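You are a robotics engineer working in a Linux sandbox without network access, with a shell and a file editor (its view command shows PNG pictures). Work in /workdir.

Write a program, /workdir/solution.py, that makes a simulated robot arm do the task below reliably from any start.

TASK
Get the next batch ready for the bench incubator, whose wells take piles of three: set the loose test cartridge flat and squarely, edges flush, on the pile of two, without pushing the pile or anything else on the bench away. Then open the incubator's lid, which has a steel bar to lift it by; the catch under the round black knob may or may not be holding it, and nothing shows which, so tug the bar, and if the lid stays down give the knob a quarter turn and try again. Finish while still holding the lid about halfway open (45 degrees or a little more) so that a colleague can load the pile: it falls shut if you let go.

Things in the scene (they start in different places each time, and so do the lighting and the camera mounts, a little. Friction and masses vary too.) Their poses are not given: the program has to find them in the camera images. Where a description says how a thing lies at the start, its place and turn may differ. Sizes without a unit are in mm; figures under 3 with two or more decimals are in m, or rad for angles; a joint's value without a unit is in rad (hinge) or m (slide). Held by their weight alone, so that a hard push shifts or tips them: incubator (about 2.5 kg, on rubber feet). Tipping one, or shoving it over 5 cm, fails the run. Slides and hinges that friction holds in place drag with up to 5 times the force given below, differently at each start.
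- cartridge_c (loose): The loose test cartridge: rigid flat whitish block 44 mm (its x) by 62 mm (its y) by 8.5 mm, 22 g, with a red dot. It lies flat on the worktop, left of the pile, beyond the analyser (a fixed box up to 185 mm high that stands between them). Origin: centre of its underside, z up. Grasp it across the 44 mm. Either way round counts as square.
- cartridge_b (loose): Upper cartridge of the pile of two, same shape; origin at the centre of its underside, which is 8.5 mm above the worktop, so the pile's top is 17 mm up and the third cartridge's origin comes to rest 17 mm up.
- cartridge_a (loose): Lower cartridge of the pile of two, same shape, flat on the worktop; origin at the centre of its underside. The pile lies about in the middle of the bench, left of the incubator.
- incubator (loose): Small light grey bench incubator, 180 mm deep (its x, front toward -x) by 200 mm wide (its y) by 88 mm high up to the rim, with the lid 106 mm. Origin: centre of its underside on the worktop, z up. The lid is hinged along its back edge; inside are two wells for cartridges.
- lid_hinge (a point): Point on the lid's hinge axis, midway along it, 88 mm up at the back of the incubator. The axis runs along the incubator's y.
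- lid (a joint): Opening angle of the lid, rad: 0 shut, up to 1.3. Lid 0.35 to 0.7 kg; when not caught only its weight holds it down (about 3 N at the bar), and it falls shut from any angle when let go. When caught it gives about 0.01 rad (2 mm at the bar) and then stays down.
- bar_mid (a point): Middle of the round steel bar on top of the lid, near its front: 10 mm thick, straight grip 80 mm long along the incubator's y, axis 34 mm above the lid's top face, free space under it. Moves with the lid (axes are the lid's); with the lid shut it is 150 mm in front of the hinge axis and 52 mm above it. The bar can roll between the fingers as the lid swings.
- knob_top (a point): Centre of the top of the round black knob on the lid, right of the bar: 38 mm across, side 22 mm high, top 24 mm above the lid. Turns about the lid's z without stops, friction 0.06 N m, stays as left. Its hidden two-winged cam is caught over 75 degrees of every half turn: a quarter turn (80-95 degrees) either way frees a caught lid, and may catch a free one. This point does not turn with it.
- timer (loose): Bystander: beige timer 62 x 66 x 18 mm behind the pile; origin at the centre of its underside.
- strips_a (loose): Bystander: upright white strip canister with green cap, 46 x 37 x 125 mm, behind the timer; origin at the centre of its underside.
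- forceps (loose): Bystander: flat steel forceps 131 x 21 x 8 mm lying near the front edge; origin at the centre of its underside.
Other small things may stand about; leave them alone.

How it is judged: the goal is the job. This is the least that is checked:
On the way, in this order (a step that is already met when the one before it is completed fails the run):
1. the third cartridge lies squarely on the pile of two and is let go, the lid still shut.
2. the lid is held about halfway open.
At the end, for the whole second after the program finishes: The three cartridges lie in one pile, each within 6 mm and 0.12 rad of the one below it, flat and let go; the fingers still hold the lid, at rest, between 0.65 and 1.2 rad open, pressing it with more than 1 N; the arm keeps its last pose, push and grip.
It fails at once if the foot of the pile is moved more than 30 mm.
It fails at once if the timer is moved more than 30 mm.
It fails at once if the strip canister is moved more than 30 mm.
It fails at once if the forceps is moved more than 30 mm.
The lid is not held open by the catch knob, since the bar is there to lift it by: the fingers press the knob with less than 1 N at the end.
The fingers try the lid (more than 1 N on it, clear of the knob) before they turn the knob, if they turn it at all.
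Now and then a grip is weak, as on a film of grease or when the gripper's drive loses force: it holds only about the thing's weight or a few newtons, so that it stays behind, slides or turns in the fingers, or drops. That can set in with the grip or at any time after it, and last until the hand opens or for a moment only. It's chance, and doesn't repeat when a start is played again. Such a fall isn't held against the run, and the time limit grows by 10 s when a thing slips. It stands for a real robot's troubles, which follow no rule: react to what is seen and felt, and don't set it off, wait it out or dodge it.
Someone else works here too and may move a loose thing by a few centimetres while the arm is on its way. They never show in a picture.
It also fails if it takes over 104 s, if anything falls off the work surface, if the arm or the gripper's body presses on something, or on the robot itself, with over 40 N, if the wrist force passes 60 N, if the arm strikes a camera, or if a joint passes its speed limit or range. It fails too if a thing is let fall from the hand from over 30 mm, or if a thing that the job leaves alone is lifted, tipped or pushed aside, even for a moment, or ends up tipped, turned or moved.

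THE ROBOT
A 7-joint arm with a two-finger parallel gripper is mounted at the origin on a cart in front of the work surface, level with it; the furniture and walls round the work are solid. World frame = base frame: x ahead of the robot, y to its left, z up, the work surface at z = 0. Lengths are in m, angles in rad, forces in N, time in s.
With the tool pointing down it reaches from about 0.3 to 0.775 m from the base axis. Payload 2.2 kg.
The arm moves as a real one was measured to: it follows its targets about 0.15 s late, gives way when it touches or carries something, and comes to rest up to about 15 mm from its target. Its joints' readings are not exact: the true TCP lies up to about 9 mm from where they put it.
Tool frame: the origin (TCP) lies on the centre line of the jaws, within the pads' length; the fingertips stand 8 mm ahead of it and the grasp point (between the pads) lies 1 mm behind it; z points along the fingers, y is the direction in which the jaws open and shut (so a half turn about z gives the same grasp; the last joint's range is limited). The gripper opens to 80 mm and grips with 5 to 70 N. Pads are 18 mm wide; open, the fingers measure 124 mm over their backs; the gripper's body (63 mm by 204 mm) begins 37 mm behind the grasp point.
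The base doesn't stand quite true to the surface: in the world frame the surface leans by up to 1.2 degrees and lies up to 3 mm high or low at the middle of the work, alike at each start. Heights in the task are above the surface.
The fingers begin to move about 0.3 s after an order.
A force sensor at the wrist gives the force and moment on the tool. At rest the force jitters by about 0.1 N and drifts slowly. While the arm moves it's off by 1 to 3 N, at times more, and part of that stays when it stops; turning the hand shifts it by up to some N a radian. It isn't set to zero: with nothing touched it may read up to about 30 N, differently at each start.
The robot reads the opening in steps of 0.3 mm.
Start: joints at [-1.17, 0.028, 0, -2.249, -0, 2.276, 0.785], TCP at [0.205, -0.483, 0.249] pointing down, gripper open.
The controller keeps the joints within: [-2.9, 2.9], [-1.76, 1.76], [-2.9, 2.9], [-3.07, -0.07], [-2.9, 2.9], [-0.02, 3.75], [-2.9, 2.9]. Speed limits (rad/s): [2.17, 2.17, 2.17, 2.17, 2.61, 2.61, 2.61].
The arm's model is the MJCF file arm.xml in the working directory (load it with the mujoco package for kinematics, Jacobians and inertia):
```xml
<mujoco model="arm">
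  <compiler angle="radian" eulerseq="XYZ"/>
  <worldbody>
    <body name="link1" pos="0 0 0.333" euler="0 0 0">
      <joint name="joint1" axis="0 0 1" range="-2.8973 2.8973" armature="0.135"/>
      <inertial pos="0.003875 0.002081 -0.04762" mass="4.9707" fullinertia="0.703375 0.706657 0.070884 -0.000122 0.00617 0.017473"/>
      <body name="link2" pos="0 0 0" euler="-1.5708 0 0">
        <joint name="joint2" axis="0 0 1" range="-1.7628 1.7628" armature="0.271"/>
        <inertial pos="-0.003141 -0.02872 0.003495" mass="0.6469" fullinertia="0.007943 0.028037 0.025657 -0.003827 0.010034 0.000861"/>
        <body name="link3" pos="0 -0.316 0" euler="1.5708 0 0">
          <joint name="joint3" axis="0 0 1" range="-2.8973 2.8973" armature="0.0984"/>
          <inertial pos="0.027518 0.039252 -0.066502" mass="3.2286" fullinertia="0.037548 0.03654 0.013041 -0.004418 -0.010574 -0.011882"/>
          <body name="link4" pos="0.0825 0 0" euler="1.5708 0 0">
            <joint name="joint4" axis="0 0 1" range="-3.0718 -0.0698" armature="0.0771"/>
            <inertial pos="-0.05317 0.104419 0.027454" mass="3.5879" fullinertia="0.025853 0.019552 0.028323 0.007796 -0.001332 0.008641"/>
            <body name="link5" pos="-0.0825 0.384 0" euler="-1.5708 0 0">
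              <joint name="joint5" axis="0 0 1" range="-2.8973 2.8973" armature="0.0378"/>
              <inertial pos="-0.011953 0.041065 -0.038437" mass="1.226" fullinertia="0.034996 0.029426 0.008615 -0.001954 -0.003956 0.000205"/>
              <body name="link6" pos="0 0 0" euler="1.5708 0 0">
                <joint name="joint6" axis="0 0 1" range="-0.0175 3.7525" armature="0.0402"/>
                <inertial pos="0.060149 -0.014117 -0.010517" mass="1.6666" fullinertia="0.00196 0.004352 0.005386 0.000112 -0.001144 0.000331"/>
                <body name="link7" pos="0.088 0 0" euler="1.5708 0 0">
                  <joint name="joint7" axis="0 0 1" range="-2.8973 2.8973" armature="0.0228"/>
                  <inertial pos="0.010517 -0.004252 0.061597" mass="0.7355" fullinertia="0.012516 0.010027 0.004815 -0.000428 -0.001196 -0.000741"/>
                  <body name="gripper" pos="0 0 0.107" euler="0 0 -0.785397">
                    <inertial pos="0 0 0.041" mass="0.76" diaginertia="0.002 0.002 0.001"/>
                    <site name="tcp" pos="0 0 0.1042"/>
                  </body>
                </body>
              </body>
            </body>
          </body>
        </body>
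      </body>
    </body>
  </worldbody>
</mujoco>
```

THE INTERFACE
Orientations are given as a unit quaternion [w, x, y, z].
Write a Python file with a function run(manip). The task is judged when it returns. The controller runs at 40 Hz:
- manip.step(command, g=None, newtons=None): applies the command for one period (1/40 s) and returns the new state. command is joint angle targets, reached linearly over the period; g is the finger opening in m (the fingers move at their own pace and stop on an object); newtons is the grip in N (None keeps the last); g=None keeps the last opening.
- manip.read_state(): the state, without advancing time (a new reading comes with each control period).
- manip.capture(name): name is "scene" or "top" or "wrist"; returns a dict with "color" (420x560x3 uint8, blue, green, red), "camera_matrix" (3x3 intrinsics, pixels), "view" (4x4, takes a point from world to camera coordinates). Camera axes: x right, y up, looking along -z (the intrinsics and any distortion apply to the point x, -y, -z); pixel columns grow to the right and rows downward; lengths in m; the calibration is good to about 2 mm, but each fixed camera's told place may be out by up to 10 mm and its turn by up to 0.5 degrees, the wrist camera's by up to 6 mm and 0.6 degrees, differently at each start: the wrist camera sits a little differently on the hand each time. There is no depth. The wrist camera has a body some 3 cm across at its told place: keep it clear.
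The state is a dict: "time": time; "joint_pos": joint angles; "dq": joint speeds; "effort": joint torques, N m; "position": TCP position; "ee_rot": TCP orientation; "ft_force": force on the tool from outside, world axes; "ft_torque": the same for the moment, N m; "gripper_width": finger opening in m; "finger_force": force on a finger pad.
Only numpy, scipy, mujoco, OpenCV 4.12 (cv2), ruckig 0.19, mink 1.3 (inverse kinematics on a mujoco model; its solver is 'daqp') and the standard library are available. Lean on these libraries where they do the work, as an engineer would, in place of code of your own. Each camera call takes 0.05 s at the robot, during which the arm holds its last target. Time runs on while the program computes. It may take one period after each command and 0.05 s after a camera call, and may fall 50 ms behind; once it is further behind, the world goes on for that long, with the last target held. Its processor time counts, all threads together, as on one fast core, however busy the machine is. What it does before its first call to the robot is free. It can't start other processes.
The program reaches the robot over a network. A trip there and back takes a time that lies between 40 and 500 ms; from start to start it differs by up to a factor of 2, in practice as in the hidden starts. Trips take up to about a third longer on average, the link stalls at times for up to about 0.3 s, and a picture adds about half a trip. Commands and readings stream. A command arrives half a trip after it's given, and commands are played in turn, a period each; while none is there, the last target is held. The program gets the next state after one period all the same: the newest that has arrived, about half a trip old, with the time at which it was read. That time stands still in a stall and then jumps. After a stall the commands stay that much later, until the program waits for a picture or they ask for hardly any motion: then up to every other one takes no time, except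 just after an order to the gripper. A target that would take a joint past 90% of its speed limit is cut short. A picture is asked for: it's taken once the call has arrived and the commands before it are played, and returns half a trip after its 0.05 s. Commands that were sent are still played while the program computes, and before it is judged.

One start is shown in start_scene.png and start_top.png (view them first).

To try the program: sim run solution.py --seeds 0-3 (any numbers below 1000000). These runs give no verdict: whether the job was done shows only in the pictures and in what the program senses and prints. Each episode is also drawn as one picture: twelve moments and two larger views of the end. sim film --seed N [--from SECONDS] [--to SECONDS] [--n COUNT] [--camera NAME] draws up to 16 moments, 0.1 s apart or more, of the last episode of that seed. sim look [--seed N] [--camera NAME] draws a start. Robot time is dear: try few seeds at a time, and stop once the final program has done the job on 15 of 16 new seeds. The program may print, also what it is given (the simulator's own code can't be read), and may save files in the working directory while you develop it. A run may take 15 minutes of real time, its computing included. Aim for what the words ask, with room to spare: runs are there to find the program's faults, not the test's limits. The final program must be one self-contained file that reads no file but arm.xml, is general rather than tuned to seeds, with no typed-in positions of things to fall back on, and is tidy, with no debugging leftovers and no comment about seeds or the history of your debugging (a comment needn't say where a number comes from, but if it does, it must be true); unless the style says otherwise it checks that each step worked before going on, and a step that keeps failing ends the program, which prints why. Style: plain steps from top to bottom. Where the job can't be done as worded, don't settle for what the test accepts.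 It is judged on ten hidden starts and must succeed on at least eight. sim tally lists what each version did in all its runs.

View /workdir/start_scene.png

View /workdir/start_top.png

```bash
cd /workdir; ls -la; sim --help; nproc; python3 -V
```

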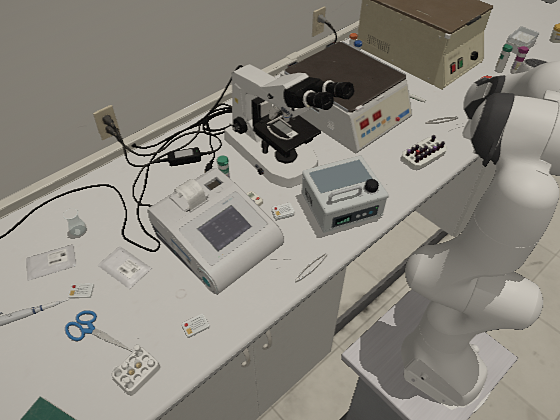

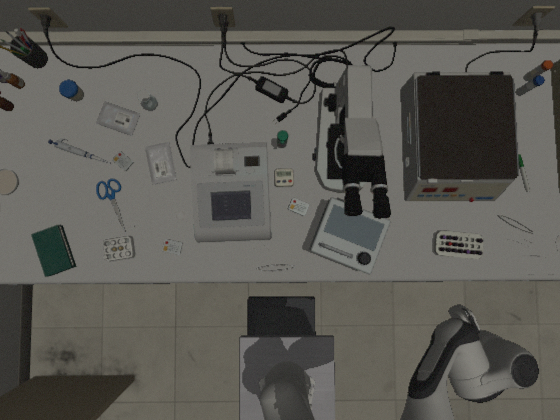

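```text
total 672
drwxr-xr-x  3 agent agent   4096 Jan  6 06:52 .
drwxr-xr-x 23 root  root    4096 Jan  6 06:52 ..
-rw-r--r--  1 agent agent   2543 Jan  1  1970 arm.xml
drwxr-xr-x  2 agent agent   4096 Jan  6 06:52 pics
-rw-r--r--  1 agent agent 309663 Jan  1  1970 start_scene.png
-rw-r--r--  1 agent agent 358954 Jan  1  1970 start_top.png
usage: sim [-h] {run,look,film,tally} ...

positional arguments:
  {run,look,film,tally}

options:
  -h, --help            show this help message and exit
4
Python 3.13.15
```

```bash
cd /workdir; ls pics; for c in run look film tally; do sim $c --help; done; for s in 0 1 2 3; do sim look --seed $s --camera top; done; sim look --seed 0 --camera wrist
```

```text
usage: sim run [-h] [--seeds SEEDS] [--film] program

positional arguments:
  program

options:
  -h, --help     show this help message and exit
  --seeds SEEDS
  --film
usage: sim look [-h] [--seed SEED] [--camera CAMERA]

options:
  -h, --help       show this help message and exit
  --seed SEED
  --camera CAMERA
usage: sim film [-h] [--seed SEED] [--from START] [--to STOP] [--n N]
                [--camera CAMERA]

options:
  -h, --help       show this help message and exit
  --seed SEED
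  --from START
  --to STOP
  --n N
  --camera CAMERA
usage: sim tally [-h] [program]

positional arguments:
  program

options:
  -h, --help  show this help message and exit
picture: /workdir/pics/look_1.png
picture: /workdir/pics/look_2.png
picture: /workdir/pics/look_3.png
picture: /workdir/pics/look_4.png
picture: /workdir/pics/look_5.png
```

```bash
cd /workdir; mkdir -p dev data; cat > dev/grab.py <<'E'
import pickle, time, numpy as np
def run(manip):
    d={n:manip.capture(n) for n in ("top","scene","wrist")}
    d['state']=manip.read_state()
    pickle.dump(d,open('data/start_%d.pkl'%(time.time()*1000),'wb'))
    np.set_printoptions(precision=4,suppress=True)
    for n in ("top","scene","wrist"):
        print(n,d[n].keys(),d[n]['camera_matrix'].ravel(),'\n',np.linalg.inv(d[n]['view']))
    print(d['state'])
E
sim run dev/grab.py --seeds 0-1; ls data
python3 -c "
import cv2,numpy as np
im=[cv2.imread('pics/look_%d.png'%i) for i in range(1,6)]
print([i.shape for i in im])
cv2.imwrite('a.png',np.vstack([np.hstack(im[:2]),np.hstack(im[2:4])]))"
```

View /workdir/a.png

View /workdir/pics/look_5.png

```text
seed 0: ran (2.02 s)
  peaks (forces smoothed over 0.04 s; joint_speed as a share of its limit): {'wrist_N': 0.06, 'joint_speed': 0.0}
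  printed:
    top dict_keys(['color', 'camera_matrix', 'view']) [414.5636   0.     273.6831   0.     414.5636 209.7342   0.       0.
       1.    ] 
     [[-0.0002  0.9978 -0.0661  0.4976]
     [-0.9999  0.0005  0.01    0.0658]
     [ 0.01    0.0661  0.9978  1.4218]
     [ 0.      0.      0.      1.    ]]
    scene dict_keys(['color', 'camera_matrix', 'view']) [482.033    0.     271.7598   0.     482.033  204.5476   0.       0.
       1.    ] 
     [[-0.6763  0.5495 -0.4907 -0.1253]
     [-0.7365 -0.5161  0.4372  0.619 ]
     [-0.013   0.6571  0.7537  1.1347]
     [ 0.      0.      0.      1.    ]]
    wrist dict_keys(['color', 'camera_matrix', 'view']) [331.1077   0.     276.7485   0.     331.1077 207.6556   0.       0.
       1.    ] 
     [[-0.9208  0.3666  0.1333  0.2548]
     [-0.39   -0.8659 -0.3133 -0.5418]
     [ 0.0006 -0.3405  0.9403  0.3325]
     [ 0.      0.      0.      1.    ]]
    {'time': 0.65, 'joint_pos': array([-1.1701,  0.0307,  0.0001, -2.2481,  0.    ,  2.2764,  0.7854]), 'dq': array([-0.0015, -0.0024,  0.0004, -0.001 ,  0.0007,  0.0019, -0.0004]), 'effort': array([  0.1112, -30.0518,   0.1243,  21.1288,   0.4569,   2.3385,
            -0.0706]), 'position': array([ 0.2048, -0.4834,  0.2478]), 'ee_rot': array([-0.0007,  0.8337, -0.5522, -0.001 ]), 'ft_force': array([  4.0924,   7.8697, -13.075 ]), 'ft_torque': array([ 0.2487, -0.0011,  0.0684]), 'finger_force': 0.0, 'gripper_width': 0.080618}
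seed 1: ran (2.19 s)
  peaks (forces smoothed over 0.04 s; joint_speed as a share of its limit): {'wrist_N': 0.06, 'joint_speed': 0.0}
  printed:
    top dict_keys(['color', 'camera_matrix', 'view']) [414.5636   0.     273.6831   0.     414.5636 209.7342   0.       0.
       1.    ] 
     [[-0.0192  0.9989 -0.0419  0.4924]
     [-0.9997 -0.0186  0.0127  0.0566]
     [ 0.0119  0.0421  0.999   1.4142]
     [ 0.      0.      0.      1.    ]]
    scene dict_keys(['color', 'camera_matrix', 'view']) [482.033    0.     271.7598   0.     482.033  204.5476   0.       0.
       1.    ] 
     [[-0.6386  0.5766 -0.5097 -0.1074]
     [-0.7696 -0.4784  0.423   0.6385]
     [ 0.0001  0.6624  0.7492  1.1333]
     [ 0.      0.      0.      1.    ]]
    wrist dict_keys(['color', 'camera_matrix', 'view']) [331.1077   0.     276.7485   0.     331.1077 207.6556   0.       0.
       1.    ] 
     [[-0.9208  0.3666  0.1333  0.2548]
     [-0.39   -0.8659 -0.3133 -0.5418]
     [ 0.0006 -0.3405  0.9403  0.3325]
     [ 0.      0.      0.      1.    ]]
    {'time': 0.8083, 'joint_pos': array([-1.1701,  0.0307,  0.0001, -2.2481,  0.    ,  2.2764,  0.7854]), 'dq': array([ 0.0005,  0.0003,  0.0003,  0.0003, -0.0012, -0.0025, -0.0006]), 'effort': array([  0.1048, -30.0693,   0.096 ,  21.1331,   0.5034,   2.3791,
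            -0.0369]), 'position': array([ 0.2048, -0.4834,  0.2478]), 'ee_rot': array([-0.0007,  0.8337, -0.5522, -0.001 ]), 'ft_force': array([ 1.1027, -7.5376, -3.3196]), 'ft_torque': array([ 0.0144, -0.0075, -0.0036]), 'finger_force': 0.0, 'gripper_width': 0.080618}
2 run
start_1799218394371.pkl
start_1799218394525.pkl
[(420, 560, 3), (420, 560, 3), (420, 560, 3), (420, 560, 3), (420, 560, 3)]
```

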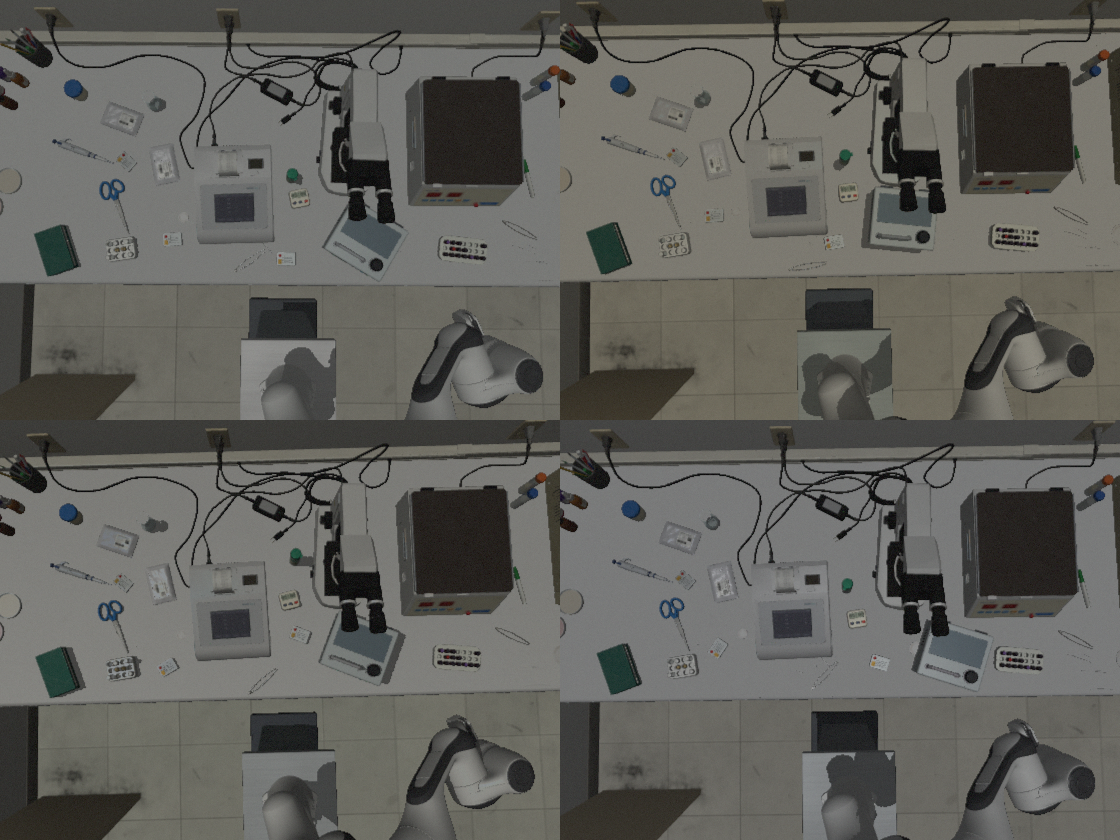

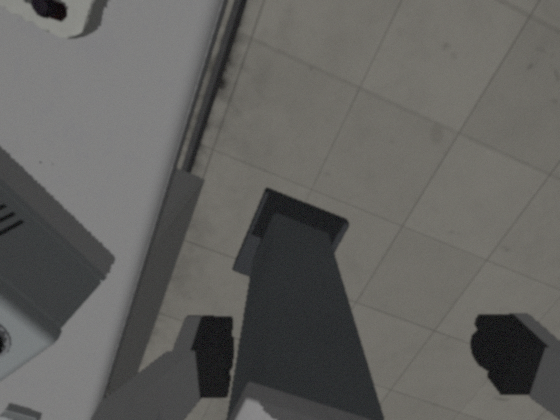

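```bash
cd /workdir; cat > dev/ortho.py <<'E'
import pickle,glob,cv2,numpy as np
from scipy.spatial.transform import Rotation as R
def proj(c,P):
    P=np.asarray(P,float);q=P@c['view'][:3,:3].T+c['view'][:3,3];q=q*[1,-1,-1];u=q@c['camera_matrix'].T;return u[...,:2]/u[...,2:]
def ortho(c,z,x0=.25,x1=.95,y0=-.5,y1=.7,r=.001):
    X,Y=np.meshgrid(np.arange(x1,x0,-r),np.arange(y1,y0,-r),indexing='ij')
    u=proj(c,np.stack([X,Y,X*0+z],-1)).astype('f4')
    o=cv2.remap(c['color'],u,None,cv2.INTER_CUBIC)
    o=cv2.convertScaleAbs(o,alpha=200/np.percentile(o,80))
    for x in np.arange(.3,x1,.1):
        cv2.putText(o,'%.1f'%x,(0,int((x1-x)/r)),0,.4,(0,0,255))
        for y in np.arange(y0,y1,.1): cv2.circle(o,(int((y1-y)/r),int((x1-x)/r)),1,(0,0,255),-1)
    for y in np.arange(y0,y1,.1): cv2.putText(o,'%.1f'%y,(int((y1-y)/r),12),0,.4,(0,0,255))
    return o
if __name__=='__main__':
    d=pickle.load(open(sorted(glob.glob('data/start*'))[0],'rb'))
    cv2.imwrite('a.png',ortho(d['top'],0))
    cv2.imwrite('b.png',cv2.resize(d['scene']['color'],None,fx=2.5,fy=2.5,interpolation=cv2.INTER_CUBIC))
    s=d['state'];Rt=R.from_quat(s['ee_rot'],scalar_first=True).as_matrix()
    C=np.linalg.inv(d['wrist']['view']);print(Rt.T@(C[:3,3]-s['position']),'\n',(Rt.T@C[:3,:3]).round(3),'\n',Rt.round(3))
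E
python3 dev/ortho.py
```

View /workdir/a.png

View /workdir/b.png

```text
[ 0.07304556 -0.0232413  -0.08480486] 
 [[-0.     0.941  0.338]
 [ 1.     0.    -0.   ]
 [-0.001  0.338 -0.941]] 
 [[ 0.39  -0.921 -0.001]
 [-0.921 -0.39   0.002]
 [-0.002 -0.    -1.   ]]
```

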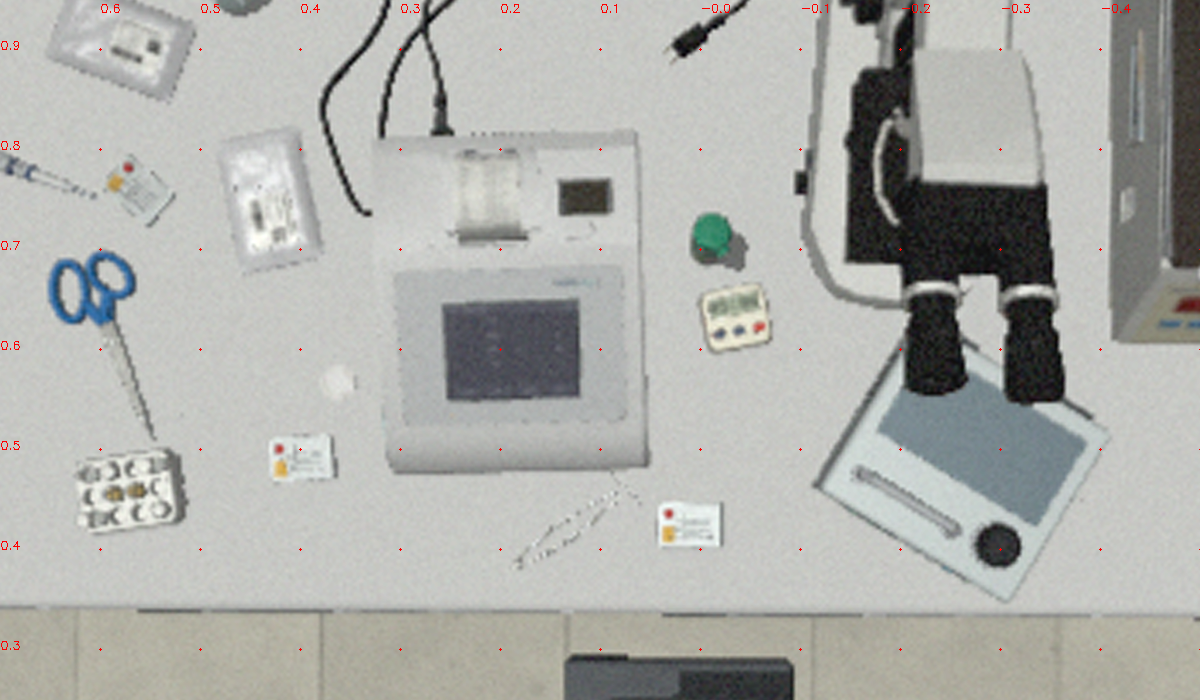

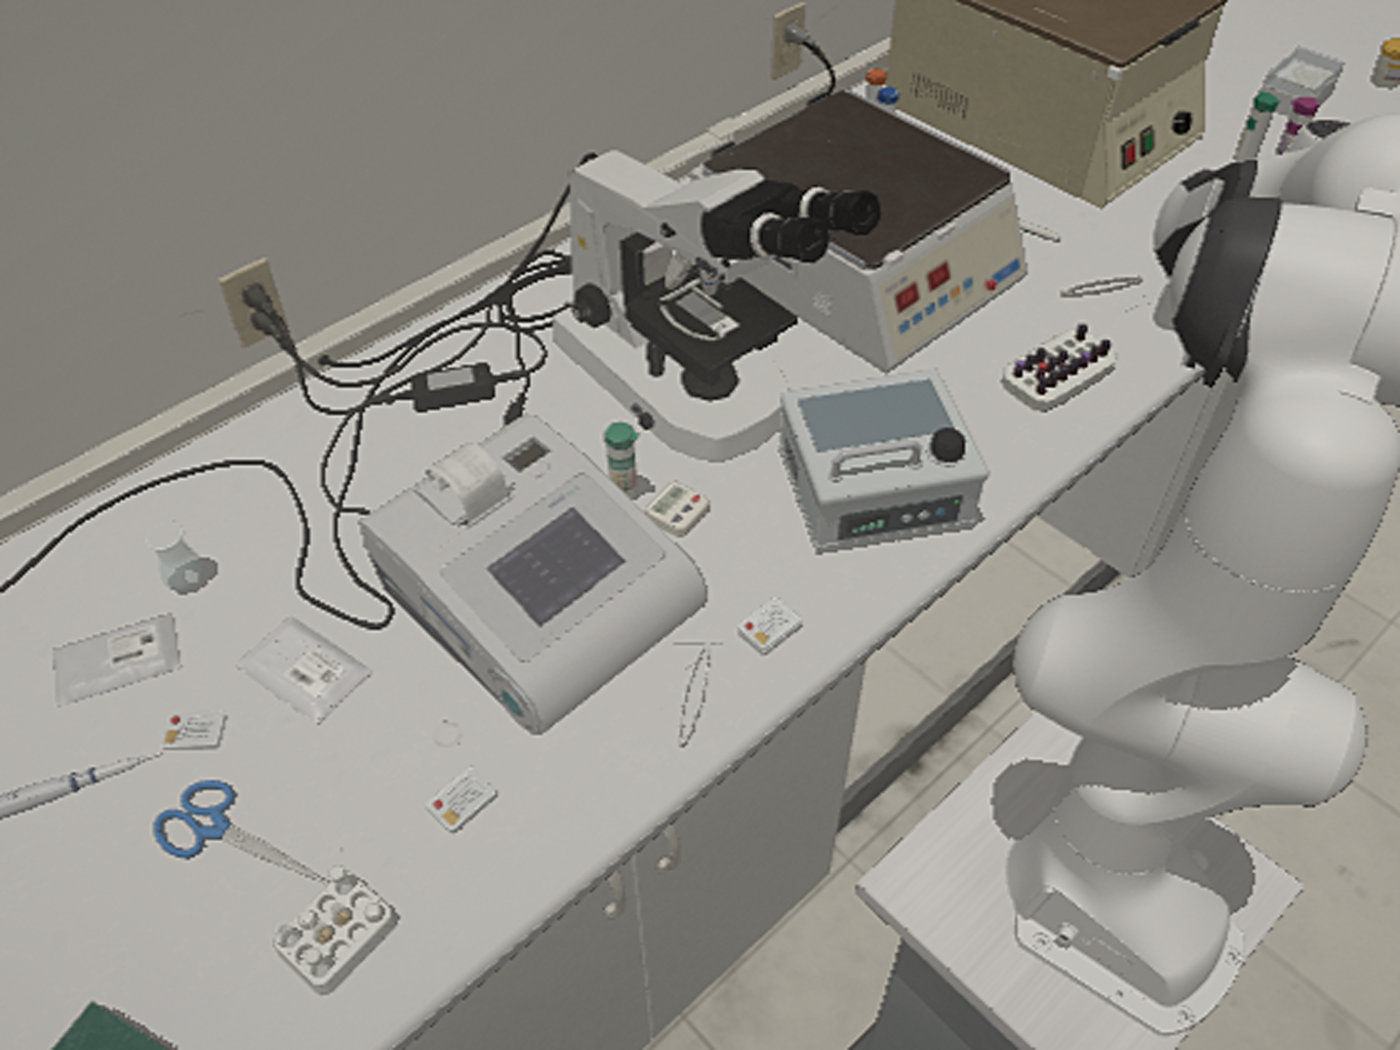

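```bash
cd /workdir; sim run dev/grab.py --seeds 2-13 | grep -c ran; cat > dev/tri.py <<'E'
import sys;sys.path.insert(0,'dev')
from ortho import *
fs=sorted(glob.glob('data/start*'))
d=pickle.load(open(fs[0],'rb'))
def ray(c,u):
    v=np.linalg.solve(c['camera_matrix'],[*u,1])*[1,-1,-1];C=np.linalg.inv(c['view']);return C[:3,3],C[:3,:3]@v/np.linalg.norm(v)
def tri(a,b):
    A=0;B=0
    for o,v in (a,b):
        M=np.eye(3)-np.outer(v,v);A=A+M;B=B+M@o
    return np.linalg.solve(A,B)
def T(op,sp):
    u=proj(d['top'],[.95-op[1]/1000,.7-op[0]/1000,0]);return tri(ray(d['top'],u),ray(d['scene'],np.array(sp)/2.5-.3)).round(3)
print('eyeL',T((937,385),(815,240)),'eyeR',T((1035,392),(865,210)),'knob',T((997,545),(948,440)),'ring',T((932,292),(765,232)))
print('analyser front R',T((645,462),(703,585)),'front L',T((392,468),(535,712)),'back R',T((635,132),(535,418)),'screenFR',T((580,397),(626,560)),'screenBR',T((578,300),(574,508)))
print('lid corners',T((820,485),(817,500)),T((1005,600),(987,472)),T((1108,435),(935,372)), 'win',T((878,432),(816,452)),T((1036,526),(955,424)),T((1087,442),(931,378)))
ims=[ortho(pickle.load(open(f,'rb'))['top'],0,.3,.8,-.45,.6,.0018) for f in fs]
cv2.imwrite('a.png',np.vstack([np.hstack(ims[i:i+3]) for i in range(2,14,3)]))
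E
python3 dev/tri.py
```

View /workdir/a.png

```text
12
eyeL [ 0.542 -0.159  0.387] eyeR [ 0.537 -0.229  0.393] knob [ 0.408 -0.272  0.117] ring [ 0.614 -0.161  0.359]
analyser front R [0.484 0.051 0.053] front L [0.479 0.294 0.058] back R [0.786 0.056 0.106] screenFR [0.545 0.112 0.095] screenBR [0.634 0.113 0.109]
lid corners [ 0.464 -0.112  0.089] [ 0.355 -0.285  0.093] [ 0.511 -0.382  0.088] win [ 0.514 -0.165  0.093] [ 0.425 -0.31   0.105] [ 0.503 -0.361  0.096]
```

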